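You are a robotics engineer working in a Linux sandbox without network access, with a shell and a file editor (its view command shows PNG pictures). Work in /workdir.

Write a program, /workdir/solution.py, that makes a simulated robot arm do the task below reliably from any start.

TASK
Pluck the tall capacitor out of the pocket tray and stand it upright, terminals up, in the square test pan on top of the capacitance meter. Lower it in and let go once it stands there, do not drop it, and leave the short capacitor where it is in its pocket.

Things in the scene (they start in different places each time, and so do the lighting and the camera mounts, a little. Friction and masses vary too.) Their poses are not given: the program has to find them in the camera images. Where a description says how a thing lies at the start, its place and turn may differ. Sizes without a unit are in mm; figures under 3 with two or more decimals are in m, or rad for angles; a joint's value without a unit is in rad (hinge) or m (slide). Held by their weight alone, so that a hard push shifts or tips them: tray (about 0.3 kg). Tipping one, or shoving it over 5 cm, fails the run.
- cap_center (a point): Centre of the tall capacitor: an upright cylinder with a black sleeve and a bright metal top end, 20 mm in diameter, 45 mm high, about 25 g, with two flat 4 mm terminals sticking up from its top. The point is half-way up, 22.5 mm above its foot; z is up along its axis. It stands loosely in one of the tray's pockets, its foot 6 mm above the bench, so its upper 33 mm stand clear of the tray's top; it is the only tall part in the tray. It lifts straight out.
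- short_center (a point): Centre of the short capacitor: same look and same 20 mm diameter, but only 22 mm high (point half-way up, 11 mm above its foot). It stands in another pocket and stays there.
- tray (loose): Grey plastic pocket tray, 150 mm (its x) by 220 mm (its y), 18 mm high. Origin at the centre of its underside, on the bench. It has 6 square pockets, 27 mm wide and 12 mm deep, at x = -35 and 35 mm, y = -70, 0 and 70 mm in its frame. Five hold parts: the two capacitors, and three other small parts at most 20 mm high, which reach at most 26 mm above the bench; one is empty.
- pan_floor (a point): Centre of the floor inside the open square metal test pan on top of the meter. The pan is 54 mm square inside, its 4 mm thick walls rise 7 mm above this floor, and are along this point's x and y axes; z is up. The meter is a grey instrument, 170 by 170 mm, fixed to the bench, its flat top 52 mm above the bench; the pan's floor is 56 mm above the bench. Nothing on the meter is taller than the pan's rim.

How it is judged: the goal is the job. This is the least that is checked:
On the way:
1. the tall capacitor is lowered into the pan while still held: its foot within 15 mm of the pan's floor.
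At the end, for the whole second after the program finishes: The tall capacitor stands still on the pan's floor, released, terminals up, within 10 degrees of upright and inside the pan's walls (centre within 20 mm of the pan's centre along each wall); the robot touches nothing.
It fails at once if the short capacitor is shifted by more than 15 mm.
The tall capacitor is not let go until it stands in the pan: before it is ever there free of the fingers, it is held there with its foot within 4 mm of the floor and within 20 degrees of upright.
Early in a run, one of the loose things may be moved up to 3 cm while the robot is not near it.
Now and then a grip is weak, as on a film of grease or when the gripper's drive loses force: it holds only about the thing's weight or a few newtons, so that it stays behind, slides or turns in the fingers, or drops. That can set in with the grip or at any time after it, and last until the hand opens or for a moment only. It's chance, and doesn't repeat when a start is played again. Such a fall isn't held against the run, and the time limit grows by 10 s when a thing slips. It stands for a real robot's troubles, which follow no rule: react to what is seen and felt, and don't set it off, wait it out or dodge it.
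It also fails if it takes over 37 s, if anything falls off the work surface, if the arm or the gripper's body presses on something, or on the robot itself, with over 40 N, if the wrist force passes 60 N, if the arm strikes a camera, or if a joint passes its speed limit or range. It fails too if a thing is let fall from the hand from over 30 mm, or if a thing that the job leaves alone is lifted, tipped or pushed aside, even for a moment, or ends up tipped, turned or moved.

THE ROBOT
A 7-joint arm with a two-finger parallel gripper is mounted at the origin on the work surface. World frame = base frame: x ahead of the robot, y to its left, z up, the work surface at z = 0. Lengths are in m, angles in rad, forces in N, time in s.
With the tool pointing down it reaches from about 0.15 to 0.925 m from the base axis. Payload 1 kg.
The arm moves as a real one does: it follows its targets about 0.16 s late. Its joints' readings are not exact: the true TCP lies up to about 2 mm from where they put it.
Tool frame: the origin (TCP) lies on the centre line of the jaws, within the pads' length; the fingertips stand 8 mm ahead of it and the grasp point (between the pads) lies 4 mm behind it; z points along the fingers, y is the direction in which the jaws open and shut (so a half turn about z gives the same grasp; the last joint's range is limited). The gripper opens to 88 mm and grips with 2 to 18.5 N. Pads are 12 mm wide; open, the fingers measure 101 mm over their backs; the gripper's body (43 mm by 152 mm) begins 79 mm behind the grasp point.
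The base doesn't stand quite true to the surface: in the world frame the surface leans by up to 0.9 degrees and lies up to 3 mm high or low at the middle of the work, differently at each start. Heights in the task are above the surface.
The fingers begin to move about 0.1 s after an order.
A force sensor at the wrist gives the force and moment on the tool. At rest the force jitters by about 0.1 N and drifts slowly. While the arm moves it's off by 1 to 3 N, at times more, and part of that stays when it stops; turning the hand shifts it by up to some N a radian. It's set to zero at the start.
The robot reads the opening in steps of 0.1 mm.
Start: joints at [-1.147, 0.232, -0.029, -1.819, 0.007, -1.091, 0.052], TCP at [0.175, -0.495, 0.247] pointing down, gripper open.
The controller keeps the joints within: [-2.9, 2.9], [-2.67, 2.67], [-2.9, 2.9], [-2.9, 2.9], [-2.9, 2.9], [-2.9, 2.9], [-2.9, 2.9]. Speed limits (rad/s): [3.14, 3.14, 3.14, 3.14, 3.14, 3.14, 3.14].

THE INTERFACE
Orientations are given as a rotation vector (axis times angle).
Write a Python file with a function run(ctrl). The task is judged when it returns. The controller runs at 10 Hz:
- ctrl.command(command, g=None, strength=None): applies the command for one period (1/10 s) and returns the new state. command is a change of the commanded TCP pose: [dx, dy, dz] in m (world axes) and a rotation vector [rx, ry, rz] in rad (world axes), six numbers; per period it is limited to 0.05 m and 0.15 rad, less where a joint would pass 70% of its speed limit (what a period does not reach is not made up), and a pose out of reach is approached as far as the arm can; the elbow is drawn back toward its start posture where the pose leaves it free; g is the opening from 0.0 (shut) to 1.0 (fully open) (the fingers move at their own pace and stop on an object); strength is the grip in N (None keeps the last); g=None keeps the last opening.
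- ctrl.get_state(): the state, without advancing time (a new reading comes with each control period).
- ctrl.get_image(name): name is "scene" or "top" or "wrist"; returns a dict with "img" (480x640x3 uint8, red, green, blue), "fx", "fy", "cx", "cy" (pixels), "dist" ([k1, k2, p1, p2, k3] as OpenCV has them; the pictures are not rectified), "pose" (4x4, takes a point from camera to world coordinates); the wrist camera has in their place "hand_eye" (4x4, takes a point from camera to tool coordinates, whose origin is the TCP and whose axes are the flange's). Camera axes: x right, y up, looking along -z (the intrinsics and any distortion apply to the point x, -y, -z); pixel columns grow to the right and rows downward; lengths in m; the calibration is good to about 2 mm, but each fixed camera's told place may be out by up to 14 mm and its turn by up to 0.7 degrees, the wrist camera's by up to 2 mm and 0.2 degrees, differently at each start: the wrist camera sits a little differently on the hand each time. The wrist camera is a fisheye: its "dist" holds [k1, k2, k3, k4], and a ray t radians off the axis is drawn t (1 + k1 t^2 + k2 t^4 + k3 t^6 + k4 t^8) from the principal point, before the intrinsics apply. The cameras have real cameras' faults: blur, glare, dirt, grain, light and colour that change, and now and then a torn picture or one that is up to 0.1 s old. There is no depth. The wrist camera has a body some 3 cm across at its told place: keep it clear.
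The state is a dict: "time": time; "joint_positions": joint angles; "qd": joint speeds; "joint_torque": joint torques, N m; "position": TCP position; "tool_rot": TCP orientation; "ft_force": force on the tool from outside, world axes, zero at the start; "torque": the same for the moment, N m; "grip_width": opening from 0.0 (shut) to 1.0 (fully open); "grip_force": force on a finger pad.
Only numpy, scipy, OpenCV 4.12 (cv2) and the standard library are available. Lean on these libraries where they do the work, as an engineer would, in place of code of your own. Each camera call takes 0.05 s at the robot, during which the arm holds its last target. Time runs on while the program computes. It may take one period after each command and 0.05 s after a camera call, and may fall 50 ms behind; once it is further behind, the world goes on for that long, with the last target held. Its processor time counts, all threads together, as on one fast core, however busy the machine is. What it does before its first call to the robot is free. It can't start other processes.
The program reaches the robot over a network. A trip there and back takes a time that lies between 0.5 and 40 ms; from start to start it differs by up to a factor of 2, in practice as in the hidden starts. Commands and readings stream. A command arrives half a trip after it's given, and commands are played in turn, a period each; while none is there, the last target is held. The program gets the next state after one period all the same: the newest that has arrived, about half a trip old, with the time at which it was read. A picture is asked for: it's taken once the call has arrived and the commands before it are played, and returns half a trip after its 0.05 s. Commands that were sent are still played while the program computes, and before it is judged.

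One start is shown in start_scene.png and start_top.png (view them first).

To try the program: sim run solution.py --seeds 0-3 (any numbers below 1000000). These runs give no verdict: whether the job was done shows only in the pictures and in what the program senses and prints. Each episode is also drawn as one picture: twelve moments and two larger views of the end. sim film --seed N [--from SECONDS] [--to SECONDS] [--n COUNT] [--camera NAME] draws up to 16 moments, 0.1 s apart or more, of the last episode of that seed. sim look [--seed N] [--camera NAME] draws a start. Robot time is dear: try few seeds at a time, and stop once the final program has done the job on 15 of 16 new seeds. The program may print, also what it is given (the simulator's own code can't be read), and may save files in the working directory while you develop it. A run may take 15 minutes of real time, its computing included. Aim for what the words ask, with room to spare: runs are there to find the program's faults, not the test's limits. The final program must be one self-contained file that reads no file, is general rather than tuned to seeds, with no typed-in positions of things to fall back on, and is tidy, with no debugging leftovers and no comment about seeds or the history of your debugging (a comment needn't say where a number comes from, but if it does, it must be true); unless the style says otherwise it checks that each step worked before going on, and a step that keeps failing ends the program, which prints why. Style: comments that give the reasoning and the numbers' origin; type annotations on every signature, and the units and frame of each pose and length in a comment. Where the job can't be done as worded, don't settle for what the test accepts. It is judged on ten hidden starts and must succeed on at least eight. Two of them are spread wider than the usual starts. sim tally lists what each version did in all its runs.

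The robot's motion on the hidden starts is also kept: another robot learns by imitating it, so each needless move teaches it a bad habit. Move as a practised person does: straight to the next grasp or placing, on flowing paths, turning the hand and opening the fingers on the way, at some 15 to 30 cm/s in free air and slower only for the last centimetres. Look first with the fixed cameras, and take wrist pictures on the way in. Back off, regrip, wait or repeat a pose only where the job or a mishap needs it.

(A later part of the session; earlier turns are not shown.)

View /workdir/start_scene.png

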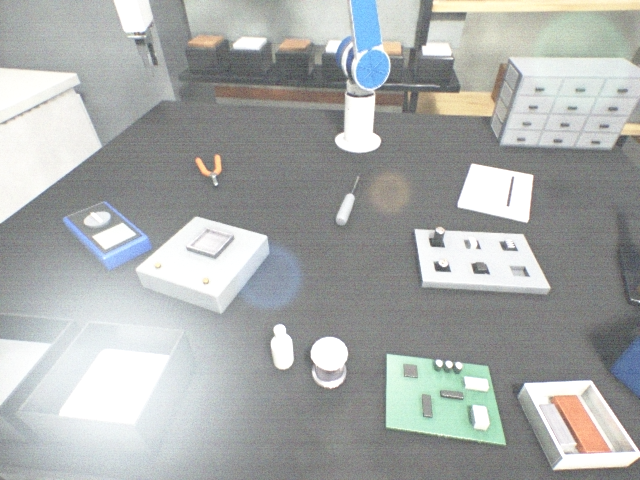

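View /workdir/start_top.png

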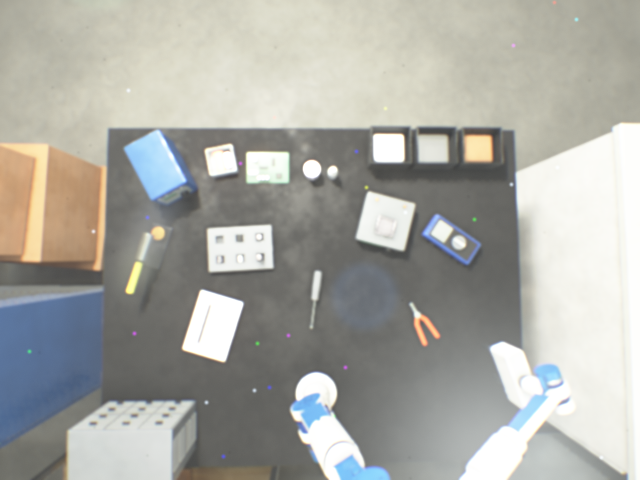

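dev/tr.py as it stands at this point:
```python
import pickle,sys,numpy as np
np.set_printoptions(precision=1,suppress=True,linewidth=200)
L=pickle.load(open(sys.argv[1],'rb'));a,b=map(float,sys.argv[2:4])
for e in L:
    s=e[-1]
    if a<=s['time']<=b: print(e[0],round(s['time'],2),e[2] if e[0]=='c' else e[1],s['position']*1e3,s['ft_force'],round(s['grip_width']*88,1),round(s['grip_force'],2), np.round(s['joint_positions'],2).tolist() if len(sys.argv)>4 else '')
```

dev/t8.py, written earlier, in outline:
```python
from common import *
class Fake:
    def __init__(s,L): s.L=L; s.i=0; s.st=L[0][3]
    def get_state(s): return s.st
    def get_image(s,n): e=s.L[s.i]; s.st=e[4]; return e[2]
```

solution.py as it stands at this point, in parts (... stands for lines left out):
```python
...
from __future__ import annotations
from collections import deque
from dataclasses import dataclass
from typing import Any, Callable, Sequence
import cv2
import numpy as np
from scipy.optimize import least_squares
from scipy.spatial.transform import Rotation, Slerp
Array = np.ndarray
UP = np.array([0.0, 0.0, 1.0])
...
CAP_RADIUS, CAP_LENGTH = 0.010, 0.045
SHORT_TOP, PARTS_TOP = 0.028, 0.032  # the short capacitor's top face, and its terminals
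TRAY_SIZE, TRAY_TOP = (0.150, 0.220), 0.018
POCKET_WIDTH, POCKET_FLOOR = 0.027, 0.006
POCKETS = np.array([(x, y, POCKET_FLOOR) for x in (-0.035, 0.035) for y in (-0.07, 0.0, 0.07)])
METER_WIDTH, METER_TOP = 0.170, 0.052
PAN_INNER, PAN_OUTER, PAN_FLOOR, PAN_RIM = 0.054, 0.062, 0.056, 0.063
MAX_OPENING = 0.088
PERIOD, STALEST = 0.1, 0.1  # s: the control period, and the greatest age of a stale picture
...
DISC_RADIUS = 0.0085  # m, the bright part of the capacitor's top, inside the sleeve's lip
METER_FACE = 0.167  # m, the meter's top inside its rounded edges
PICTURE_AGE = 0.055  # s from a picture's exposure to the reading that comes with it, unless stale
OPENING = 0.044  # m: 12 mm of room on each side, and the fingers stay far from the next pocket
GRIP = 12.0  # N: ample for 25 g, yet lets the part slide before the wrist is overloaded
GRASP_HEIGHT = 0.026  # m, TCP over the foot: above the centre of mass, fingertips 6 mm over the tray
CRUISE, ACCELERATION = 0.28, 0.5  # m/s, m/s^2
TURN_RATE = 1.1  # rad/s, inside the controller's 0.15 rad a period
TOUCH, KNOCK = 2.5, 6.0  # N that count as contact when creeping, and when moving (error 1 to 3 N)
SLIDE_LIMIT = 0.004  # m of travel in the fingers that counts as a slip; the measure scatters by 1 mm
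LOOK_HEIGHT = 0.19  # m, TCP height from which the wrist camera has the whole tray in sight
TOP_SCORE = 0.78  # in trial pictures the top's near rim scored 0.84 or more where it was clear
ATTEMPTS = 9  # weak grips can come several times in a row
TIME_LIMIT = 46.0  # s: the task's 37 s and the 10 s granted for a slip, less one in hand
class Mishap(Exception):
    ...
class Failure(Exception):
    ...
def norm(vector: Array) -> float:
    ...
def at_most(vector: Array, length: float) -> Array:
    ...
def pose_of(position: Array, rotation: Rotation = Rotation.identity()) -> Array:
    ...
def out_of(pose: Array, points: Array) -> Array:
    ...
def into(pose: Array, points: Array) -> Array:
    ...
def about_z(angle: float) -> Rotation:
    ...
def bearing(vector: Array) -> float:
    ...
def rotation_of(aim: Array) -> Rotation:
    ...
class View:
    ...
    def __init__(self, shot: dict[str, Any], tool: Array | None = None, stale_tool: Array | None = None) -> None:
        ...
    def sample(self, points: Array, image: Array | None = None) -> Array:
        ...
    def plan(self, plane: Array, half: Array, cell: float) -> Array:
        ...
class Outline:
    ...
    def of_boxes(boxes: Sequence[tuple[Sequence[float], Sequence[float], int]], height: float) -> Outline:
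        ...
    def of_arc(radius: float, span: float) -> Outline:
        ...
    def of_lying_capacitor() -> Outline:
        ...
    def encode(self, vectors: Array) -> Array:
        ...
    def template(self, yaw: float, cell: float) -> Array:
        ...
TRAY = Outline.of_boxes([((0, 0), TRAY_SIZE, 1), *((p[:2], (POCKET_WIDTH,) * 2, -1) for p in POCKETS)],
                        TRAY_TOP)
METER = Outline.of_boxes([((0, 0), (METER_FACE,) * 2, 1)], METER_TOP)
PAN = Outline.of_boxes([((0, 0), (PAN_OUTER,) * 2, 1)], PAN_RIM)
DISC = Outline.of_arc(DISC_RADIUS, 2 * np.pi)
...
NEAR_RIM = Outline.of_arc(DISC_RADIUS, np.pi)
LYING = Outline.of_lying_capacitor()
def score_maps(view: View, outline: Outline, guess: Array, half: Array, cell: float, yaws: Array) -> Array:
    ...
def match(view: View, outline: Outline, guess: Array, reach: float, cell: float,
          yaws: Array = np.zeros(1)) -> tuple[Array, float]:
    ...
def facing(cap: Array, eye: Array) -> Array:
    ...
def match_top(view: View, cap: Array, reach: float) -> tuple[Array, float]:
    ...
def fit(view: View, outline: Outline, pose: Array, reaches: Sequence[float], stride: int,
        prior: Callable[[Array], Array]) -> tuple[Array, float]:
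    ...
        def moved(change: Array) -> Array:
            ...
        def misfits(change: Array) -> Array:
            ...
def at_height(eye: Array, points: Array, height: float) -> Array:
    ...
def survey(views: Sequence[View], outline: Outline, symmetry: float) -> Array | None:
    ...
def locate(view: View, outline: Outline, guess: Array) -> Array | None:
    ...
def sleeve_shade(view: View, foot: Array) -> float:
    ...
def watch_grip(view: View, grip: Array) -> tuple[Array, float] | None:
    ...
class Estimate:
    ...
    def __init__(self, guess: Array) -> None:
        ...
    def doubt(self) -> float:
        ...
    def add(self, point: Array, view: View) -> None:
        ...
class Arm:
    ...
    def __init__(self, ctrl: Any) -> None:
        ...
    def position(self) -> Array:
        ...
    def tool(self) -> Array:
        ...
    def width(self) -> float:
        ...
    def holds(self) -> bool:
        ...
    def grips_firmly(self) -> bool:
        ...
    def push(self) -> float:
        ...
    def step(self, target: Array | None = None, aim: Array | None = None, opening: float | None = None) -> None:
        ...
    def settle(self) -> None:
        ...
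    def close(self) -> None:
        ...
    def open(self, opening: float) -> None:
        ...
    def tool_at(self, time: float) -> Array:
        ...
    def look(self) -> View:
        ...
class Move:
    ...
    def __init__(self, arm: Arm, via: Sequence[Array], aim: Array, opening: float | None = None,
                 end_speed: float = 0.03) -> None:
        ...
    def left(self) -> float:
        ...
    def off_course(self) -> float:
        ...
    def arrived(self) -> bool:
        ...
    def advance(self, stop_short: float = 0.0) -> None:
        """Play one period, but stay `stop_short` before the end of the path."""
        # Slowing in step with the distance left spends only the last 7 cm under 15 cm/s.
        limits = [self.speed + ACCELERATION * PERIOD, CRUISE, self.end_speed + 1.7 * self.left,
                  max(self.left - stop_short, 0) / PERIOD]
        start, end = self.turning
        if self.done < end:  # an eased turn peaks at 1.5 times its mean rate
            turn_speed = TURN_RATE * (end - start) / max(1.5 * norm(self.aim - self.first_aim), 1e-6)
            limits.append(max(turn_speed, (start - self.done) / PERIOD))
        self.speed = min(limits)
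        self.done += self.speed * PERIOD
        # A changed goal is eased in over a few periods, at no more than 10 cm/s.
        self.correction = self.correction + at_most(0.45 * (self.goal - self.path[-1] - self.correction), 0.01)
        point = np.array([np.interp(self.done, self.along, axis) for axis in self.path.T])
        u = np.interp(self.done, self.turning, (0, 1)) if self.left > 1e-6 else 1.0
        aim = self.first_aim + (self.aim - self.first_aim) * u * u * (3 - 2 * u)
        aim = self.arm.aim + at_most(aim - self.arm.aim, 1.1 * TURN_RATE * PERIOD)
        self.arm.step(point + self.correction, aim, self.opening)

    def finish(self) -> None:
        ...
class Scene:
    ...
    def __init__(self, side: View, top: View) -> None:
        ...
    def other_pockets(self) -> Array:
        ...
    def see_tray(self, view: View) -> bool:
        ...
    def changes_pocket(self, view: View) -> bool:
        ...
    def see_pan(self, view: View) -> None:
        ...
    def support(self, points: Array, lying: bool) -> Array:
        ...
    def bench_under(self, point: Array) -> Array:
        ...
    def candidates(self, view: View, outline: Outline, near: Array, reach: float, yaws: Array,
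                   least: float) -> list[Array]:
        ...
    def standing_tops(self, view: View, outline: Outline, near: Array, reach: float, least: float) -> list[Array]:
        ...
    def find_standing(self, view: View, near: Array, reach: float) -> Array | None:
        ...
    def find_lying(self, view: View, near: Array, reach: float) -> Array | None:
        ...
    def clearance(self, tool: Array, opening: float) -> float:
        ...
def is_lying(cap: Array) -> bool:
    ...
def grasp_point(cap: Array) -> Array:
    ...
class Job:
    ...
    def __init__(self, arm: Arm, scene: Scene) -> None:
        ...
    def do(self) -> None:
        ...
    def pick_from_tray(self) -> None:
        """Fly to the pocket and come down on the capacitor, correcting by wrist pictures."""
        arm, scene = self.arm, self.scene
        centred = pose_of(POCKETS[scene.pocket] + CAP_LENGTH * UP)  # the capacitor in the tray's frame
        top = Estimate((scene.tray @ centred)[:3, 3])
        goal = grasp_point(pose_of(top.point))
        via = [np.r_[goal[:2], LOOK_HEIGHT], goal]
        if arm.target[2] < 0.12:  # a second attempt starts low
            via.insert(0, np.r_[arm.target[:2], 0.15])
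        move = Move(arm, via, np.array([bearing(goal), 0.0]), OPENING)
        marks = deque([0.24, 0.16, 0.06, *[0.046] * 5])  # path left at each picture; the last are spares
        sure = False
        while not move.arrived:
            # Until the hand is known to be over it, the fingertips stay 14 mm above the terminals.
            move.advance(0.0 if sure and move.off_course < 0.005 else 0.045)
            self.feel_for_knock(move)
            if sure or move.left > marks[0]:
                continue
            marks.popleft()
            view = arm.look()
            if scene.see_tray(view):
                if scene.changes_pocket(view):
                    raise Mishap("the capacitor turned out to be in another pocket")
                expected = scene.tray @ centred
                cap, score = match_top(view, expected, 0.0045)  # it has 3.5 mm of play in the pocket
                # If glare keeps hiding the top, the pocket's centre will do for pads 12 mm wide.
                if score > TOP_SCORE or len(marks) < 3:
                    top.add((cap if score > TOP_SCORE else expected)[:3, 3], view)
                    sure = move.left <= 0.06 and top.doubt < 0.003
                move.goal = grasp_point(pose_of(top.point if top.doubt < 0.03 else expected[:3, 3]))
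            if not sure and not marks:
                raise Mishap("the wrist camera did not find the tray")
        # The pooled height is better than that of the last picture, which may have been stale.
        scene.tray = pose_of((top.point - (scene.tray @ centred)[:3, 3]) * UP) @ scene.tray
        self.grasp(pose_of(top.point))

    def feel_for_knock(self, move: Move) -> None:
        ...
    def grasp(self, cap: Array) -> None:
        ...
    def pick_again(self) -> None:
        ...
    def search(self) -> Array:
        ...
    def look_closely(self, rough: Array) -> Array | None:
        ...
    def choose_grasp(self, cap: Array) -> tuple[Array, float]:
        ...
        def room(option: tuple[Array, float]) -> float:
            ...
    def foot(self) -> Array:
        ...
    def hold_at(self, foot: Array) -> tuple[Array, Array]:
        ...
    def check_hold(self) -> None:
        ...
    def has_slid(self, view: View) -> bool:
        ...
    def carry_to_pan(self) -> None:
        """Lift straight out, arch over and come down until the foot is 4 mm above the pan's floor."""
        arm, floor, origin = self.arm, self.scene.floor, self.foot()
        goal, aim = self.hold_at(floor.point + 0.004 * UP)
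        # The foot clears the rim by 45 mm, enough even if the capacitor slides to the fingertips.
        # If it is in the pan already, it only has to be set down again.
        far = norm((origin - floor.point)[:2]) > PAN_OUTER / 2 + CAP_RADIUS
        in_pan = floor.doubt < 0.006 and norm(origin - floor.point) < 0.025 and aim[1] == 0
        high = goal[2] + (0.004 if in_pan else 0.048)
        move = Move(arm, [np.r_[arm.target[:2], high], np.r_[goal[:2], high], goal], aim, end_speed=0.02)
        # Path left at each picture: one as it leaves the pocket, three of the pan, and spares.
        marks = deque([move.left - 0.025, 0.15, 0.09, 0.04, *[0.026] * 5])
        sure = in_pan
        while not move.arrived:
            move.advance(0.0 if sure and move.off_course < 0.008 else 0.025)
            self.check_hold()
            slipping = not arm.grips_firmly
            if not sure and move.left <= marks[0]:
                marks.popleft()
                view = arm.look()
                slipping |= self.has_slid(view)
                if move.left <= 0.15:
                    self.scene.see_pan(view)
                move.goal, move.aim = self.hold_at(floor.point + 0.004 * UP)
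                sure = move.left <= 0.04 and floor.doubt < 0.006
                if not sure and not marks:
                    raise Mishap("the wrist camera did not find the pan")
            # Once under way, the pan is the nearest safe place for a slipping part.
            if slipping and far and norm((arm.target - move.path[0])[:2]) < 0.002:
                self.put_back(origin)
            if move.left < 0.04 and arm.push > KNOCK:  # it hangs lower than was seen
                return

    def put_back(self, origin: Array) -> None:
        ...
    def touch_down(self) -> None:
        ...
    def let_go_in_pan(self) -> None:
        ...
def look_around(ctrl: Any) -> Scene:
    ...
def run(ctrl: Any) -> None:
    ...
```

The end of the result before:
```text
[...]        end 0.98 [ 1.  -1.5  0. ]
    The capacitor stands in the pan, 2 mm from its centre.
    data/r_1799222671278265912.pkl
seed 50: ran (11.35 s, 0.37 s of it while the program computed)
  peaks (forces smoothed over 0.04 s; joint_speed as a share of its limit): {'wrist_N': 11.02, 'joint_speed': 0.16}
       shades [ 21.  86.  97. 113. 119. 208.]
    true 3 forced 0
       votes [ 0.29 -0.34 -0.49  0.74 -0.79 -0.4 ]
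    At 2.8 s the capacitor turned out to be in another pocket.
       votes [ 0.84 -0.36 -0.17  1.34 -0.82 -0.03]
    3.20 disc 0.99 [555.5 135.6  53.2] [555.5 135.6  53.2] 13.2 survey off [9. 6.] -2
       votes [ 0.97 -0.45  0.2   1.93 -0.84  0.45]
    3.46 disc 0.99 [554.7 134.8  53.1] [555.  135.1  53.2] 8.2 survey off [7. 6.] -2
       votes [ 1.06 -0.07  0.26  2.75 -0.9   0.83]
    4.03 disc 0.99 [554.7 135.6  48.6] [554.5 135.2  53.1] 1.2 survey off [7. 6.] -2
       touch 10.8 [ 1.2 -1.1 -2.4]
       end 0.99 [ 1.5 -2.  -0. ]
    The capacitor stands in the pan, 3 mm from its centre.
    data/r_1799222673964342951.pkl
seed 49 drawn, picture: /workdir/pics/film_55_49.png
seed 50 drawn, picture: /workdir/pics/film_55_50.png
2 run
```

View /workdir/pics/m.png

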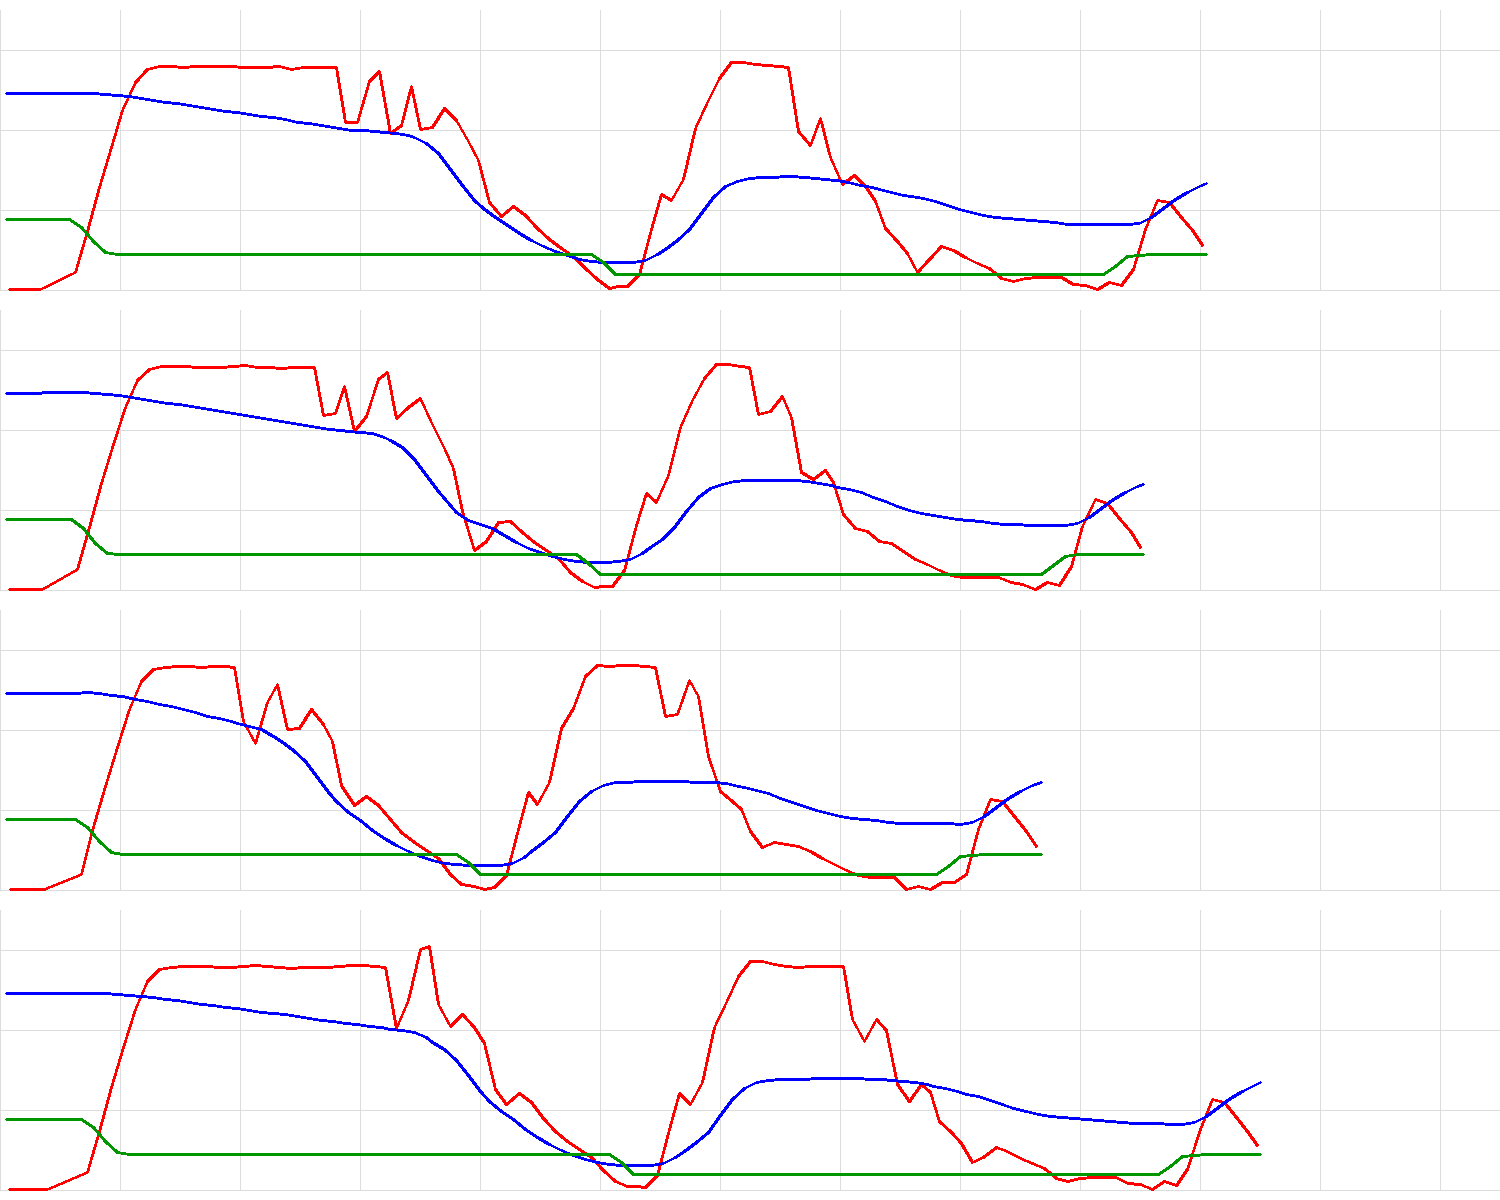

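```bash
cd /workdir; python3 - <<'E'
exec(open('dev/ed.py').read())
rep("self.end_speed + 1.7 * self.left","self.end_speed + 2.2 * self.left")
rep("spends only the last 7 cm under 15 cm/s","spends only the last 6 cm under 15 cm/s")
rep("sure and move.off_course < 0.005","sure and move.off_course < 0.01")
rep("sure and move.off_course < 0.008","sure and move.off_course < 0.015")
save()
E
cat solution.py; awk 'length>110' solution.py | wc -l; python3 -m pyflakes solution.py
```

```text
"""Pluck the tall capacitor out of its tray and stand it in the meter's test pan.

The fixed cameras say roughly where the tray and the meter are, and which pocket holds the tall
capacitor. Wrist pictures taken on the way in correct the path while the arm moves. The capacitor
is lowered until the wrist feels the pan's floor, and only then let go. If it slips, it is looked
for and picked up again.

Units: lengths in m, angles in rad, forces in N, times in s; brightness in 8-bit grey levels.
A "pose" is a 4x4 matrix that takes points from a thing's own frame to the world frame (the robot's
base, z up), unless its comment names another frame. The frames of the tray and the meter lie on
the bench under their centres; the capacitor's lies in its top face, z out through the terminals.
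An "aim" is the hand's (yaw, pitch): see `rotation_of`.
"""
from __future__ import annotations

from collections import deque
from dataclasses import dataclass
from typing import Any, Callable, Sequence

import cv2
import numpy as np
from scipy.optimize import least_squares
from scipy.spatial.transform import Rotation, Slerp

Array = np.ndarray
UP = np.array([0.0, 0.0, 1.0])

# Sizes from the task's description (m; heights above the bench, pockets in the tray's frame).
CAP_RADIUS, CAP_LENGTH = 0.010, 0.045
SHORT_TOP, PARTS_TOP = 0.028, 0.032  # the short capacitor's top face, and its terminals
TRAY_SIZE, TRAY_TOP = (0.150, 0.220), 0.018
POCKET_WIDTH, POCKET_FLOOR = 0.027, 0.006
POCKETS = np.array([(x, y, POCKET_FLOOR) for x in (-0.035, 0.035) for y in (-0.07, 0.0, 0.07)])
METER_WIDTH, METER_TOP = 0.170, 0.052
PAN_INNER, PAN_OUTER, PAN_FLOOR, PAN_RIM = 0.054, 0.062, 0.056, 0.063
MAX_OPENING = 0.088
PERIOD, STALEST = 0.1, 0.1  # s: the control period, and the greatest age of a stale picture

# Measured in wrist pictures.
DISC_RADIUS = 0.0085  # m, the bright part of the capacitor's top, inside the sleeve's lip
METER_FACE = 0.167  # m, the meter's top inside its rounded edges
PICTURE_AGE = 0.055  # s from a picture's exposure to the reading that comes with it, unless stale

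OPENING = 0.044  # m: 12 mm of room on each side, and the fingers stay far from the next pocket
GRIP = 12.0  # N: ample for 25 g, yet lets the part slide before the wrist is overloaded
GRASP_HEIGHT = 0.026  # m, TCP over the foot: above the centre of mass, fingertips 6 mm over the tray
CRUISE, ACCELERATION = 0.28, 0.5  # m/s, m/s^2
TURN_RATE = 1.1  # rad/s, inside the controller's 0.15 rad a period
TOUCH, KNOCK = 2.5, 6.0  # N that count as contact when creeping, and when moving (error 1 to 3 N)
SLIDE_LIMIT = 0.004  # m of travel in the fingers that counts as a slip; the measure scatters by 1 mm
LOOK_HEIGHT = 0.19  # m, TCP height from which the wrist camera has the whole tray in sight
TOP_SCORE = 0.78  # in trial pictures the top's near rim scored 0.84 or more where it was clear
ATTEMPTS = 9  # weak grips can come several times in a row
TIME_LIMIT = 46.0  # s: the task's 37 s and the 10 s granted for a slip, less one in hand


class Mishap(Exception):
    """A step went wrong in a way that another attempt may mend."""


class Failure(Exception):
    """The job cannot go on."""


# ------------------------------------------------------------------------------------ geometry

def norm(vector: Array) -> float:
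    return float(np.linalg.norm(vector))


def at_most(vector: Array, length: float) -> Array:
    return vector * min(1.0, length / max(norm(vector), 1e-9))


def pose_of(position: Array, rotation: Rotation = Rotation.identity()) -> Array:
    pose = np.eye(4)
    pose[:3, :3], pose[:3, 3] = rotation.as_matrix(), position
    return pose


def out_of(pose: Array, points: Array) -> Array:
    """Points (..., 3) in the pose's own frame, taken to its parent frame."""
    return points @ pose[:3, :3].T + pose[:3, 3]


def into(pose: Array, points: Array) -> Array:
    """Points (..., 3) in the parent frame, taken to the pose's own frame."""
    return (points - pose[:3, 3]) @ pose[:3, :3]


def about_z(angle: float) -> Rotation:
    return Rotation.from_rotvec(angle * UP)


def bearing(vector: Array) -> float:
    """Direction in the bench's plane. As the hand's yaw at a place, it leaves the last joint centred."""
    return float(np.arctan2(vector[1], vector[0]))


def rotation_of(aim: Array) -> Rotation:
    """Tool to world. At pitch 0 the fingers point down with the camera on the side of `yaw`;
    a positive pitch swings the fingertips toward that side. The jaws' axis stays level."""
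    return Rotation.from_euler("ZXY", [aim[0], np.pi, aim[1]])


# -------------------------------------------------------------------------------------- vision

class View:
    """One picture and its camera. A wrist picture also has the tool's pose at the exposure, and
    the one it would have had if the picture were as stale as it can be."""

    def __init__(self, shot: dict[str, Any], tool: Array | None = None, stale_tool: Array | None = None) -> None:
        self.tool, self.stale_tool = tool, stale_tool
        self.lens = cv2 if tool is None else cv2.fisheye
        camera = shot["pose"] if tool is None else tool @ shot["hand_eye"]
        self.eye = camera[:3, 3]
        self.to_camera = (camera[:3, :3] * [1, -1, -1]).T  # world to OpenCV's camera axes
        self.matrix = np.array([[shot["fx"], 0, shot["cx"]], [0, shot["fy"], shot["cy"]], [0, 0, 1.0]])
        self.dist = np.asarray(shot["dist"], float)
        grey = cv2.cvtColor(shot["img"], cv2.COLOR_RGB2GRAY).astype(np.float32)
        self.rgb, self.grey = shot["img"], cv2.GaussianBlur(grey, (0, 0), 0.8)

    def sample(self, points: Array, image: Array | None = None) -> Array:
        """Brightness (or another float image) at world points (rows, columns, 3); NaN outside."""
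        image = self.grey if image is None else image
        rays = ((points - self.eye) @ self.to_camera.T).reshape(-1, 1, 3)
        pixels = self.lens.projectPoints(rays, np.zeros(3), np.zeros(3), self.matrix, self.dist)[0]
        pixels = pixels.reshape(*points.shape[:2], 2).astype(np.float32)
        return cv2.remap(image, pixels, None, cv2.INTER_LINEAR, borderValue=np.nan)

    def plan(self, plane: Array, half: Array, cell: float) -> Array:
        """The xy plane of a pose drawn true to scale, `half` cells to each side; columns run along x."""
        axes = plane[:3, :2] * cell
        to_ray = self.to_camera @ np.column_stack([axes, plane[:3, 3] - axes @ half - self.eye])
        size = tuple(int(n) for n in 2 * half + 1)
        maps = self.lens.initUndistortRectifyMap(
            self.matrix, self.dist, np.eye(3), np.linalg.inv(to_ray), size, cv2.CV_32FC1)
        return cv2.remap(self.grey, *maps, cv2.INTER_LINEAR, borderMode=cv2.BORDER_REPLICATE)


@dataclass
class Outline:
    """A thing's edges in a plane `height` above its origin: points (n, 3) within that plane and
    unit normals, both in the thing's frame. If `signed`, the normals point to the brighter side."""

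    points: Array
    normals: Array
    height: float
    signed: bool = True

    @staticmethod
    def of_boxes(boxes: Sequence[tuple[Sequence[float], Sequence[float], int]], height: float) -> Outline:
        """Rectangles given as (centre, size, +1 if bright inside or -1 if dark), a point every mm."""
        points, normals = [], []
        for centre, size, sign in boxes:
            for across, along in ((0, 1), (1, 0)):
                spots = np.linspace(-0.5, 0.5, int(size[along] / 0.001))[2:-2] * size[along]
                for outward in (np.eye(3)[across], -np.eye(3)[across]):
                    middle = np.r_[centre, 0] + outward * size[across] / 2
                    points.append(middle + np.outer(spots, np.eye(3)[along]))
                    normals.append(np.tile(-sign * outward, (len(spots), 1)))
        return Outline(np.vstack(points), np.vstack(normals), height)

    @staticmethod
    def of_arc(radius: float, span: float) -> Outline:
        """The rim of a bright disc, over an angle `span` centred on the x axis."""
        angles = np.linspace(-span / 2, span / 2, 180)
        outward = np.column_stack([np.cos(angles), np.sin(angles), np.zeros_like(angles)])
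        return Outline(radius * outward, -outward, 0.0)

    @staticmethod
    def of_lying_capacitor() -> Outline:
        """Axis along x. Black on a dark bench may be the lighter or the darker, so only directions count."""
        along, across, end = np.eye(3)[0], np.eye(3)[1], CAP_LENGTH / 2
        length, width, beyond = np.arange(-21, 22) / 1e3, np.arange(-8, 8, 0.5) / 1e3, np.arange(29, 41) / 1e3
        lines = []
        for side in (-1, 1):
            lines += [(np.outer(length, along) + side * CAP_RADIUS * across, across),  # flank
                      (np.outer(length, along) + side * 0.004 * across, across),  # sheen on the sleeve
                      (np.outer(width, across) + side * end * along, along)]
            # Flanks that run on past the ends, as the screwdriver's do, count against a match.
            lines += [(np.outer(side * beyond, along) + y * across, along) for y in (-CAP_RADIUS, CAP_RADIUS)]
        return Outline(np.vstack([points for points, _ in lines]),
                       np.vstack([np.tile(normal, (len(points), 1)) for points, normal in lines]),
                       CAP_RADIUS, signed=False)

    def encode(self, vectors: Array) -> Array:
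        """Vectors (..., 2) as they are compared; doubling their angle makes opposite ones equal."""
        x, y = vectors[..., 0], vectors[..., 1]
        return vectors if self.signed else np.stack([x * x - y * y, 2 * x * y], axis=-1)

    def template(self, yaw: float, cell: float) -> Array:
        """The turned normals as a two-channel picture, scaled so that a perfect match scores 1."""
        turn = about_z(yaw).as_matrix()[:2]
        half = int(np.linalg.norm(self.points, axis=1).max() / cell) + 2
        columns, rows = (np.round(self.points @ turn.T / cell).astype(int) + half).T
        template = np.zeros((2 * half + 1, 2 * half + 1, 2), np.float32)
        np.add.at(template, (rows, columns), self.encode(self.normals @ turn.T) / len(rows))
        return template


# The pockets are part of the tray's outline: they tell it from the notepad, which is as large.
TRAY = Outline.of_boxes([((0, 0), TRAY_SIZE, 1), *((p[:2], (POCKET_WIDTH,) * 2, -1) for p in POCKETS)],
                        TRAY_TOP)
METER = Outline.of_boxes([((0, 0), (METER_FACE,) * 2, 1)], METER_TOP)
PAN = Outline.of_boxes([((0, 0), (PAN_OUTER,) * 2, 1)], PAN_RIM)
DISC = Outline.of_arc(DISC_RADIUS, 2 * np.pi)
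# In shadow or glare the top may merge with what lies behind it, but never with the sleeve before it.
NEAR_RIM = Outline.of_arc(DISC_RADIUS, np.pi)
LYING = Outline.of_lying_capacitor()


def score_maps(view: View, outline: Outline, guess: Array, half: Array, cell: float, yaws: Array) -> Array:
    """How well the outline fits (-1 to 1) at each turn and shift (yaw, y, x) from a guessed pose."""
    templates = [outline.template(yaw, cell) for yaw in yaws]
    plan = view.plan(guess @ pose_of(outline.height * UP), half + len(templates[0]) // 2, cell)
    if not outline.signed:
        plan = 27 * np.sqrt(plan)  # lifts the contrast of black on dark; unchanged at level 180
    plan = cv2.GaussianBlur(plan, (0, 0), 0.8)
    slope = np.dstack([cv2.Sobel(plan, cv2.CV_32F, dx, 1 - dx, scale=1 / 8) for dx in (1, 0)])
    # Any edge well above the grain (2.5 levels a cell) counts alike, so light and glare matter little.
    slope = outline.encode(slope / np.sqrt((slope ** 2).sum(axis=2, keepdims=True) + 2.5 ** 2))
    return np.array([cv2.matchTemplate(slope, template, cv2.TM_CCORR) for template in templates])


def match(view: View, outline: Outline, guess: Array, reach: float, cell: float,
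          yaws: Array = np.zeros(1)) -> tuple[Array, float]:
    """The best pose within `reach` of the guess, in the guess's xy plane, and its score."""
    half = np.full(2, round(reach / cell))
    scores = score_maps(view, outline, guess, half, cell, yaws)
    turn, row, column = np.unravel_index(scores.argmax(), scores.shape)
    shift = np.r_[([column, row] - half) * cell, 0]
    return guess @ pose_of(shift, about_z(yaws[turn])), float(scores.max())


def facing(cap: Array, eye: Array) -> Array:
    """The capacitor's pose, spun about its own axis so that its x is on the side of a camera."""
    return cap @ pose_of(np.zeros(3), about_z(bearing(into(cap, eye))))


def match_top(view: View, cap: Array, reach: float) -> tuple[Array, float]:
    """`match` for the capacitor's top, by the half of its rim that is nearer to the camera."""
    return match(view, NEAR_RIM, cap, reach, 0.0005, np.array([bearing(into(cap, view.eye))]))


def fit(view: View, outline: Outline, pose: Array, reaches: Sequence[float], stride: int,
        prior: Callable[[Array], Array]) -> tuple[Array, float]:
    """Refine a pose in all six freedoms on every `stride`th edge point, looking for the edges within
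    each of `reaches` in turn. `prior` adds misfits, in standard deviations, for unlikely poses.
    Also returns the share of the points that agree with the result."""
    points, normals = outline.points[::stride] + outline.height * UP, outline.normals[::stride]
    rows, share = np.arange(len(points)), 0.0
    for reach in reaches:
        offsets, spacing = np.linspace(-reach, reach, 21, retstep=True)
        profiles = view.sample(out_of(pose, points[:, None] + offsets[:, None] * normals[:, None]))
        rise = np.nan_to_num(profiles[:, 2:] - profiles[:, :-2])
        peak = rise[:, 1:-1].argmax(axis=1) + 1
        before, at, after = (rise[rows, peak + k] for k in (-1, 0, 1))
        seen = (at > 3) & (at >= before) & (at >= after)
        if seen.sum() < 10:
            return pose, 0.0
        vertex = 0.5 * (before - after) / np.minimum(before - 2 * at + after, -1e-6)  # of a parabola
        edges = out_of(pose, points + (offsets[peak + 1] + vertex * spacing)[:, None] * normals)[seen]

        def moved(change: Array) -> Array:
            return pose @ pose_of(change[:3], Rotation.from_rotvec(change[3:]))

        def misfits(change: Array) -> Array:
            trial = moved(change)
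            hits = at_height(into(trial, view.eye), into(trial, edges), outline.height)
            misses = ((hits - points[seen]) * normals[seen]).sum(axis=1) / (reach / 6)
            # The last term keeps the pose from sliding along edges when those across them are missed.
            return np.r_[misses, prior(trial), change[:3] / 0.01]

        best = least_squares(misfits, np.zeros(6), loss="cauchy", x_scale=[1, 1, 1, 10, 10, 10], max_nfev=6)
        pose, share = moved(best.x), (np.abs(best.fun[:seen.sum()]) < 2).sum() / len(points)
    return pose, float(share)


def at_height(eye: Array, points: Array, height: float) -> Array:
    """Where the lines of sight through points (..., 3) cross the plane z = height."""
    rays = points - eye
    return eye + rays * (height - eye[2]) / rays[..., 2:]
< truncated lines 284-700 >
...he pocket and come down on the capacitor, correcting by wrist pictures."""
        arm, scene = self.arm, self.scene
        centred = pose_of(POCKETS[scene.pocket] + CAP_LENGTH * UP)  # the capacitor in the tray's frame
        top = Estimate((scene.tray @ centred)[:3, 3])
        goal = grasp_point(pose_of(top.point))
        via = [np.r_[goal[:2], LOOK_HEIGHT], goal]
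        if arm.target[2] < 0.12:  # a second attempt starts low
            via.insert(0, np.r_[arm.target[:2], 0.15])
        move = Move(arm, via, np.array([bearing(goal), 0.0]), OPENING)
        marks = deque([0.24, 0.16, 0.06, *[0.046] * 5])  # path left at each picture; the last are spares
        sure = False
        while not move.arrived:
            # Until the hand is known to be over it, the fingertips stay 14 mm above the terminals.
            move.advance(0.0 if sure and move.off_course < 0.01 else 0.045)
            self.feel_for_knock(move)
            if sure or move.left > marks[0]:
                continue
            marks.popleft()
            view = arm.look()
            if scene.see_tray(view):
                if scene.changes_pocket(view):
                    raise Mishap("the capacitor turned out to be in another pocket")
                expected = scene.tray @ centred
                cap, score = match_top(view, expected, 0.0045)  # it has 3.5 mm of play in the pocket
                # If glare keeps hiding the top, the pocket's centre will do for pads 12 mm wide.
                if score > TOP_SCORE or len(marks) < 3:
                    top.add((cap if score > TOP_SCORE else expected)[:3, 3], view)
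                    sure = move.left <= 0.06 and top.doubt < 0.003
                move.goal = grasp_point(pose_of(top.point if top.doubt < 0.03 else expected[:3, 3]))
            if not sure and not marks:
                raise Mishap("the wrist camera did not find the tray")
        # The pooled height is better than that of the last picture, which may have been stale.
        scene.tray = pose_of((top.point - (scene.tray @ centred)[:3, 3]) * UP) @ scene.tray
        self.grasp(pose_of(top.point))

    def feel_for_knock(self, move: Move) -> None:
        """Back off if the open fingers land on something in the last centimetres."""
        if move.left < 0.04 and self.arm.push > KNOCK:
            self.arm.step(self.arm.position + 0.005 * UP)
            Move(self.arm, [self.arm.target + 0.04 * UP], self.arm.aim).finish()
            raise Mishap("the fingers met something")

    def grasp(self, cap: Array) -> None:
        """Close on the capacitor, whose pose is `cap`, and check by feel and sight that it is held."""
        arm = self.arm
        self.last_seen, opening = cap[:3, 3], arm.width
        arm.close()
        if not arm.grips_firmly:
            if arm.width < 0.003:
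                self.scene.false_leads.append(cap[:3, 3])
            arm.open(opening)
            raise Mishap("the fingers did not get a firm grip")
        # Closing centres it between the pads, so only its place and lean in the tool's xz plane count.
        top, axis = into(arm.tool, cap[:3, 3]), cap[:3, 2] @ arm.tool[:3, :3]
        grip = pose_of(top * [1, 0, 1], Rotation.from_euler("YX", [np.arctan2(-axis[0], -axis[2]), np.pi]))
        seen = watch_grip(arm.look(), grip)
        slid = 0.0 if seen is None else seen[1]
        if slid > 0.015:  # the short capacitor's top would be 23 mm lower
            arm.open(opening)
            self.scene.votes[self.scene.pocket], self.last_seen = -np.inf, None
            raise Mishap("the part between the fingers was too short")
        self.grip = grip @ pose_of(-slid * UP)  # as it looks now, so that later pictures show any change

    def pick_again(self) -> None:
        """Pick the capacitor up from wherever it was left or fell."""
        arm = self.arm
        arm.settle()
        above = norm((self.last_seen - arm.position)[:2]) < 0.02 and arm.aim[1] == 0
        cap = self.look_closely(pose_of(self.last_seen)) if above else None
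        if cap is not None:
            # The last grip centred it between the jaws more exactly than the camera's mount is known.
            jaws = arm.tool[:3, 1]
            aside = (cap[:3, 3] - arm.position) @ jaws
            if abs(aside) < 0.003:
                cap = pose_of(-aside * jaws) @ cap
        else:
            rough = self.search()
            aim, opening = self.choose_grasp(rough)
            hover = grasp_point(rough) + 0.06 * UP
            Move(arm, [np.r_[hover[:2], max(arm.target[2], hover[2] + 0.02)], hover], aim, opening).finish()
            arm.settle()
            cap = self.look_closely(rough)
            if cap is None:
                self.scene.false_leads.append(rough[:3, 3])
                raise Mishap("the capacitor was not where it seemed to be")
        goal = grasp_point(cap)
        move = Move(arm, [np.r_[goal[:2], (arm.target[2] + goal[2]) / 2 + 0.002], goal], arm.aim)
        while not move.arrived:
            move.advance()
            self.feel_for_knock(move)
        self.grasp(cap)

    def search(self) -> Array:
        """Look down on the place of the fall, and return the capacitor's pose."""
        arm, scene = self.arm, self.scene
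        aim = np.array([bearing(self.last_seen), 0.0])
        # The part of the picture that the fingers leave free is centred 4 cm out from the TCP.
        over = np.r_[self.last_seen[:2], LOOK_HEIGHT] - rotation_of(aim).apply([0.04, 0, 0])
        Move(arm, [np.r_[arm.target[:2], max(arm.target[2], 0.16)], over], aim, end_speed=0.08).finish()
        for reach in (0.11, 0.19, 0.19):
            arm.settle()
            view = arm.look()
            scene.see_tray(view)
            scene.see_pan(view)
            cap = scene.find_standing(view, self.last_seen, reach)
            if cap is None:
                cap = scene.find_lying(view, self.last_seen, reach)
            if cap is not None:
                self.last_seen = cap[:3, 3]
                return cap
        raise Failure("the fallen capacitor is not to be seen")

    def look_closely(self, rough: Array) -> Array | None:
        """The capacitor's pose from just above it, if it is near the rough one."""
        for _ in range(2):
            view = self.arm.look()
            if is_lying(rough):  # the hand leans over its top end, so the camera faces that
                top, score = match_top(view, rough, 0.014)
                if score > TOP_SCORE:
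                    return pose_of(at_height(view.eye, top[:3, 3], rough[2, 3]) - rough[:3, 3]) @ rough
            elif tops := self.scene.standing_tops(view, NEAR_RIM, rough[:3, 3], 0.01, TOP_SCORE):
                return tops[0]
        return None

    def choose_grasp(self, cap: Array) -> tuple[Array, float]:
        """The aim and the opening that leave the hand 5 mm of room, or else the most room."""
        goal = grasp_point(cap)
        if is_lying(cap):
            # What the hand leans over the top end now, it need not lean at the pan; together it is
            # 90 degrees. The last joint turns 2.9 rad at most, and closing mends the rest.
            turn = np.clip((bearing(cap[:3, 2]) - bearing(goal) + np.pi) % (2 * np.pi) - np.pi, -2.8, 2.8)
            aims = [np.array([bearing(goal) + turn, -lean]) for lean in np.radians([30, 22, 15])]
        else:
            turns = sorted(np.radians(np.arange(-90, 91, 5)), key=abs)
            aims = [np.array([bearing(goal) + turn, 0.0]) for turn in turns]

        def room(option: tuple[Array, float]) -> float:
            return min(self.scene.clearance(pose_of(goal, rotation_of(option[0])), option[1]), 0.005)

        best = max(((aim, opening) for opening in (OPENING, 0.032) for aim in aims), key=room)
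        if room(best) < -0.005:
            raise Failure("there is no room for the fingers where the capacitor fell")
        return best

    # Carrying and placing

    def foot(self) -> Array:
        """The held capacitor's foot in the world."""
        return out_of(self.arm.tool @ self.grip, -CAP_LENGTH * UP)

    def hold_at(self, foot: Array) -> tuple[Array, Array]:
        """TCP position and aim that hold the capacitor upright with its foot at a world point."""
        aim = np.array([bearing(foot), np.arctan2(self.grip[0, 2], -self.grip[2, 2])])
        if aim[1] > 0.6:  # leaning that far straight outward would stretch the wrist into its singularity
            aim[0] += np.copysign(1.2, self.arm.aim[0] - bearing(self.arm.target))
        elif abs(aim[1]) < 0.05:
            aim[1] = 0.0
        return foot - rotation_of(aim).apply(out_of(self.grip, -CAP_LENGTH * UP)), aim

    def check_hold(self) -> None:
        """If the fingers have closed on nothing, keep them from coming down on the capacitor."""
        arm = self.arm
        if not arm.holds:
            self.last_seen, self.grip = self.foot(), None
            arm.step(np.r_[arm.target[:2], arm.position[2] + 0.005], opening=OPENING)
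            raise Mishap("the capacitor slipped out of the fingers")

    def has_slid(self, view: View) -> bool:
        """Look at the held capacitor, and take note if it has moved in the fingers."""
        seen = watch_grip(view, self.grip)
        if seen is None or abs(seen[1]) < SLIDE_LIMIT:
            return False
        print(f"The capacitor has moved {1000 * seen[1]:.0f} mm in the fingers.")
        self.grip = seen[0]
        return True

    def carry_to_pan(self) -> None:
        """Lift straight out, arch over and come down until the foot is 4 mm above the pan's floor."""
        arm, floor, origin = self.arm, self.scene.floor, self.foot()
        goal, aim = self.hold_at(floor.point + 0.004 * UP)
        # The foot clears the rim by 45 mm, enough even if the capacitor slides to the fingertips.
        # If it is in the pan already, it only has to be set down again.
        far = norm((origin - floor.point)[:2]) > PAN_OUTER / 2 + CAP_RADIUS
        in_pan = floor.doubt < 0.006 and norm(origin - floor.point) < 0.025 and aim[1] == 0
        high = goal[2] + (0.004 if in_pan else 0.048)
        move = Move(arm, [np.r_[arm.target[:2], high], np.r_[goal[:2], high], goal], aim, end_speed=0.02)
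        # Path left at each picture: one as it leaves the pocket, three of the pan, and spares.
        marks = deque([move.left - 0.025, 0.15, 0.09, 0.04, *[0.026] * 5])
        sure = in_pan
        while not move.arrived:
            move.advance(0.0 if sure and move.off_course < 0.015 else 0.025)
            self.check_hold()
            slipping = not arm.grips_firmly
            if not sure and move.left <= marks[0]:
                marks.popleft()
                view = arm.look()
                slipping |= self.has_slid(view)
                if move.left <= 0.15:
                    self.scene.see_pan(view)
                move.goal, move.aim = self.hold_at(floor.point + 0.004 * UP)
                sure = move.left <= 0.04 and floor.doubt < 0.006
                if not sure and not marks:
                    raise Mishap("the wrist camera did not find the pan")
            # Once under way, the pan is the nearest safe place for a slipping part.
            if slipping and far and norm((arm.target - move.path[0])[:2]) < 0.002:
                self.put_back(origin)
            if move.left < 0.04 and arm.push > KNOCK:  # it hangs lower than was seen
                return

    def put_back(self, origin: Array) -> None:
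        """A grip that fails as the lift begins would lose the capacitor on the way. Stand it back,
        its foot at the world point `origin`, to be gripped afresh."""
        arm = self.arm
        arm.step(np.r_[arm.target[:2], arm.position[2]])
        arm.settle()
        self.check_hold()
        self.has_slid(arm.look())
        move = Move(arm, [arm.target - max(self.foot()[2] - origin[2], 0.0) * UP], arm.aim, end_speed=0.02)
        while not move.arrived and arm.push < KNOCK:
            move.advance()
            self.check_hold()
        self.last_seen, self.grip = origin, None
        arm.open(OPENING)
        raise Mishap("the grip was slipping, so the capacitor was put back")

    def touch_down(self) -> None:
        """Creep down at 15 mm/s until the capacitor stands. A firm grip passes the floor's push on to
        the wrist; a weak one lets the capacitor ride up in the fingers, which the camera sees."""
        arm = self.arm
        for step in range(14):
            if arm.push > TOUCH:
                arm.step(np.r_[arm.target[:2], arm.position[2] - 0.0005])  # take back the target's lead
                if arm.push > TOUCH:  # still there at rest, so it was no error of the moving sensor
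                    return
            if step >= 7 and step % 2:  # by now it should have landed
                seen = watch_grip(arm.look(), self.grip)
                if seen is not None and seen[1] < -0.003:
                    self.grip = seen[0]
                    arm.step(np.r_[arm.target[:2], arm.position[2]])
                    return
            arm.step(arm.target - 0.0015 * UP)
            self.check_hold()
        raise Mishap("no floor was felt under the capacitor")

    def let_go_in_pan(self) -> None:
        """Set the capacitor down, open, withdraw upward and see that it stands in the pan."""
        arm, floor = self.arm, self.scene.floor.point
        self.touch_down()
        play = PAN_INNER / 2 - CAP_RADIUS
        if self.foot()[2] - floor[2] > 0.008:
            self.has_slid(arm.look())
        if self.foot()[2] - floor[2] > 0.008 or norm((self.foot() - floor)[:2]) > play:
            raise Mishap("the capacitor met something other than the pan's floor")
        self.last_seen, self.grip = self.foot(), None
        arm.open(OPENING)
        Move(arm, [arm.target + 0.055 * UP], arm.aim, end_speed=0.05).finish()
        standing = self.scene.meter @ pose_of(into(self.scene.meter, floor) + CAP_LENGTH * UP)
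        for _ in range(3):
            top, score = match_top(arm.look(), standing, play)
            if score > TOP_SCORE:
                off_centre = norm(into(standing, top[:3, 3]))
                print(f"The capacitor stands in the pan, {1000 * off_centre:.0f} mm from its centre.")
                return
            arm.step()
        raise Mishap("the capacitor was not seen standing in the pan")


def look_around(ctrl: Any) -> Scene:
    """Survey the bench with the fixed cameras; a spoilt picture is taken again."""
    for _ in range(3):
        try:
            return Scene(View(ctrl.get_image("scene")), View(ctrl.get_image("top")))
        except Mishap as mishap:
            print(f"At the start {mishap}.")
    raise Failure("the tray and the meter were not found")


def run(ctrl: Any) -> None:
    cv2.setNumThreads(1)  # the time of all threads is charged, so more of them gain nothing
    try:
        Job(Arm(ctrl), look_around(ctrl)).do()
    except Failure as reason:
        print(f"Stopped: {reason}.")
6
```

```bash
cd /workdir; python3 dev/tr.py data/r_1799222468161017238.pkl 7.4 8.2; cat > dev/t13.py <<'E'
from t8 import *
# tears: strongest row-to-row horizontal shift
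rows=[]
for f in sorted(glob.glob('data/r_*.pkl')):
    F,W,L=views(f)
    for i,v in enumerate(W):
        g=v.rgb.astype(np.float32).mean(2); g=cv2.GaussianBlur(g,(5,1),0); d=np.abs(np.diff(g,axis=0)).mean(1); e=d[1:-1]-np.maximum(d[:-2],d[2:]); r=int(e.argmax())+1
        a,b=g[r,40:-40],g[r+1]; c=[np.abs(a-b[40+s:600+s]-np.median(a-b[40+s:600+s])).mean() for s in range(-39,40)]; s=int(np.argmin(c))-39
        if abs(s)>=2 and min(c)<.7*c[39]: rows.append((f[-10:],i,round(v.state['time'],2),r,s,round(norm((v.tool-v.stale_tool)[:3,3])*1e4),round(float(min(c)/c[39]),2)))
        rows.append(None)
print(sum(r is None for r in rows)); [print(r) for r in rows if r]
F,W,L=views('data/r_1799222468161017238.pkl'); cv2.imwrite('pics/m.png',(255*(np.hstack([W[5].rgb,W[11].rgb if 0 else W[9].rgb])/255)**.5).astype(np.uint8)[:,:,::-1])
E
python3 dev/t13.py
```

View /workdir/pics/m.png

```text
c 7.49 0.5 [477.1 103.  188.1] [-0.7 -0.7 -0.1] 44.0 0.0 
c 7.59 0.5 [474.5 106.4 189.9] [-0.6 -0.5  0.3] 44.0 0.0 
c 7.69 0.5 [473.7 107.  190.1] [-0.5 -0.2 -0.1] 44.0 0.0 
c 7.79 0.5 [473.4 106.4 190.2] [-0.3 -0.5 -0.3] 44.0 0.0 
c 7.89 0.5 [473.2 106.  190.2] [-0.4 -0.2  0.2] 44.0 0.0 
img 7.95 wrist [473.  105.8 190.3] [-0.3 -0.1 -0.3] 44.0 0.0 
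c 8.16 0.5 [473.  106.  190.4] [-0.7 -0.3  0.1] 44.0 0.0 
587
('579046.pkl', 7, 7.36, 185, 14, 279, 0.32)
('441333.pkl', 6, 6.98, 114, 18, 213, 0.21)
('941051.pkl', 10, 12.05, 209, -13, 250, 0.21)
('418103.pkl', 7, 6.39, 262, -9, 144, 0.42)
('418103.pkl', 8, 6.65, 229, -4, 82, 0.42)
('350949.pkl', 1, 2.61, 131, -9, 225, 0.31)
```

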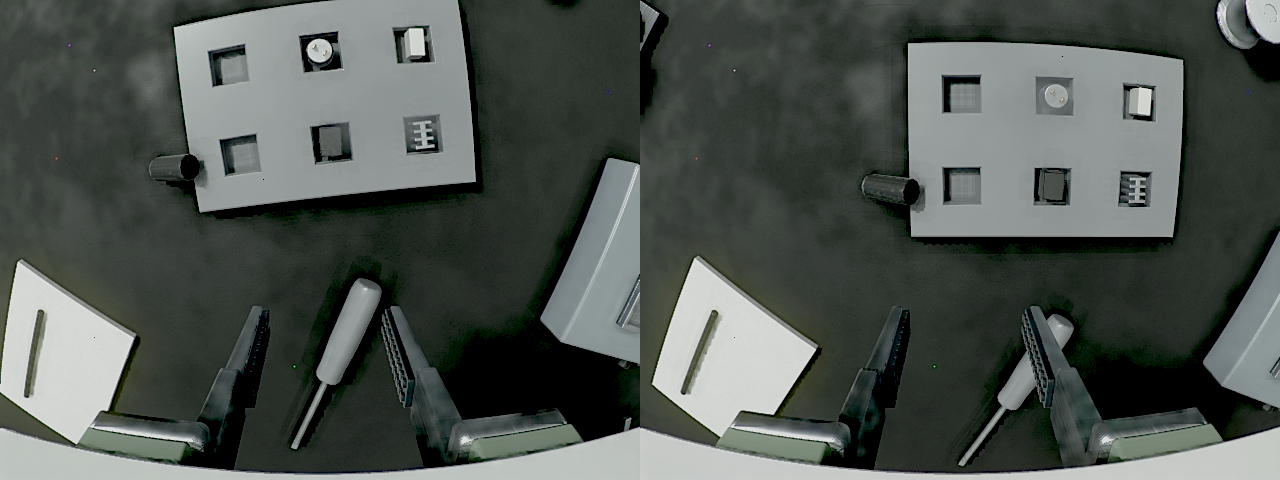

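```bash
cd /workdir; awk '/^seed 44: /{p=1} p&&/locate|At /' dev/out2.txt | head -14; cat > dev/t14.py <<'E'
from t8 import *
F,W,L=views('data/r_1799222468161017238.pkl'); sc=Scene(*F)
for v in W[:12]:
    t=locate(v,TRAY,sc.surveyed_tray)
    print(round(v.state['time'],2),v.tool[:3,3]*1e3,round(np.degrees(bearing(v.tool[:,0])),1),v.state['joint_positions'],None if t is None else (t[:3,3]*1e3,round(np.degrees(bearing(t[:,0])),1),np.degrees(t[:2,2])))
E
python3 dev/t14.py
```

```text
       locate 0.73 0.58 [565.1 127.9  -2.4] [-1.6  0.8]
       locate 0.87 0.69 [564.1 124.7  -2.3] [-0.9  0.9]
       locate 0.84 0.62 [564.3 124.   -3.9] [0.3 1. ]
    At 6.3 s the capacitor slipped out of the fingers.
       locate 0.84 0.61 [564.5 125.1  -3.3] [-0.4  1.9]
       locate 0.52 0.43 [ 498.4 -177.3   -4.4] [-0.1  0. ]
    At 11.7 s the fingers did not get a firm grip.
       locate 0.88 0.61 [564.  124.2  -3.5] [-0.1  0.4]
       locate 0.54 0.36 [ 501.3 -163.     1.3] [-0.  0.]
    At 16.9 s the fingers did not get a firm grip.
       locate 0.88 0.62 [564.  124.2  -3.5] [-0.3  0.4]
       locate 0.52 0.37 [ 502.  -161.7    2.6] [-0.2 -0. ]
    At 22.2 s the fingers did not get a firm grip.
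       locate 0.88 0.64 [564.1 124.3  -3.5] [-0.5  0.2]
3.2 [457.51  56.92 200.67] 10.1 [-0.15  0.14  0.42 -2.06 -0.07 -0.95  0.1 ] (array([565.03, 127.91,  -2.1 ]), np.float64(19.8), array([-1.82,  1.13]))
3.46 [480.59 108.08 190.86] 15.1 [-0.06  0.21  0.43 -2.01 -0.11 -0.94  0.14] (array([564.08, 124.74,  -2.47]), np.float64(19.6), array([-0.75,  1.16]))
4.08 [509.52 180.69 105.26] 18.7 [ 0.11  0.4   0.36 -1.99 -0.2  -0.78  0.26] (array([564.3 , 124.  ,  -3.92]), np.float64(19.4), array([0.36, 0.96]))
5.23 [508.41 178.88  27.83] 18.6 [ 0.23  0.52  0.21 -2.01 -0.17 -0.63  0.23] (array([565.12, 124.19,  -4.18]), np.float64(19.4), array([1.36, 1.36]))
5.59 [508.46 178.91  37.96] 18.5 [ 0.25  0.49  0.19 -2.   -0.14 -0.67  0.2 ] (array([565.17, 124.24,  -4.54]), np.float64(19.4), array([0.93, 1.24]))
7.95 [473.14 105.97 190.24] 12.7 [ 0.24  0.21  0.05 -1.99 -0.01 -0.94  0.08] (array([564.52, 125.15,  -3.28]), np.float64(19.5), array([-0.37,  1.88]))
9.92 [512.47 171.69  89.24] 18.6 [ 0.35  0.44  0.04 -1.95 -0.03 -0.76  0.08] (array([564.71, 123.98,  -3.22]), np.float64(19.4), array([-0.03,  0.67]))
11.88 [521.01 181.5   28.79] 18.6 [ 0.38  0.55  0.01 -1.94 -0.01 -0.65  0.08] (array([565.13, 124.32,  -4.1 ]), np.float64(19.4), array([1.09, 1.17]))
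11.93 [521.19 181.58  28.88] 18.6 [ 0.38  0.55  0.01 -1.94 -0.01 -0.65  0.08] (array([564.9 , 124.28,  -4.23]), np.float64(19.4), array([1.07, 1.16]))
13.5 [484.   168.64 190.01] 19.3 [ 0.4   0.27 -0.01 -1.92  0.   -0.96  0.06] (array([563.99, 124.22,  -3.51]), np.float64(19.4), array([-0.11,  0.42]))
15.23 [513.69 180.69  89.12] 19.4 [ 0.4   0.45 -0.01 -1.93  0.   -0.76  0.05] (array([564.68, 123.96,  -3.23]), np.float64(19.4), array([0.  , 0.63]))
17.1 [520.43 183.02  28.75] 19.4 [ 0.4   0.55 -0.01 -1.94  0.01 -0.65  0.05] (array([564.94, 124.25,  -4.24]), np.float64(19.4), array([1.19, 1.24]))
```

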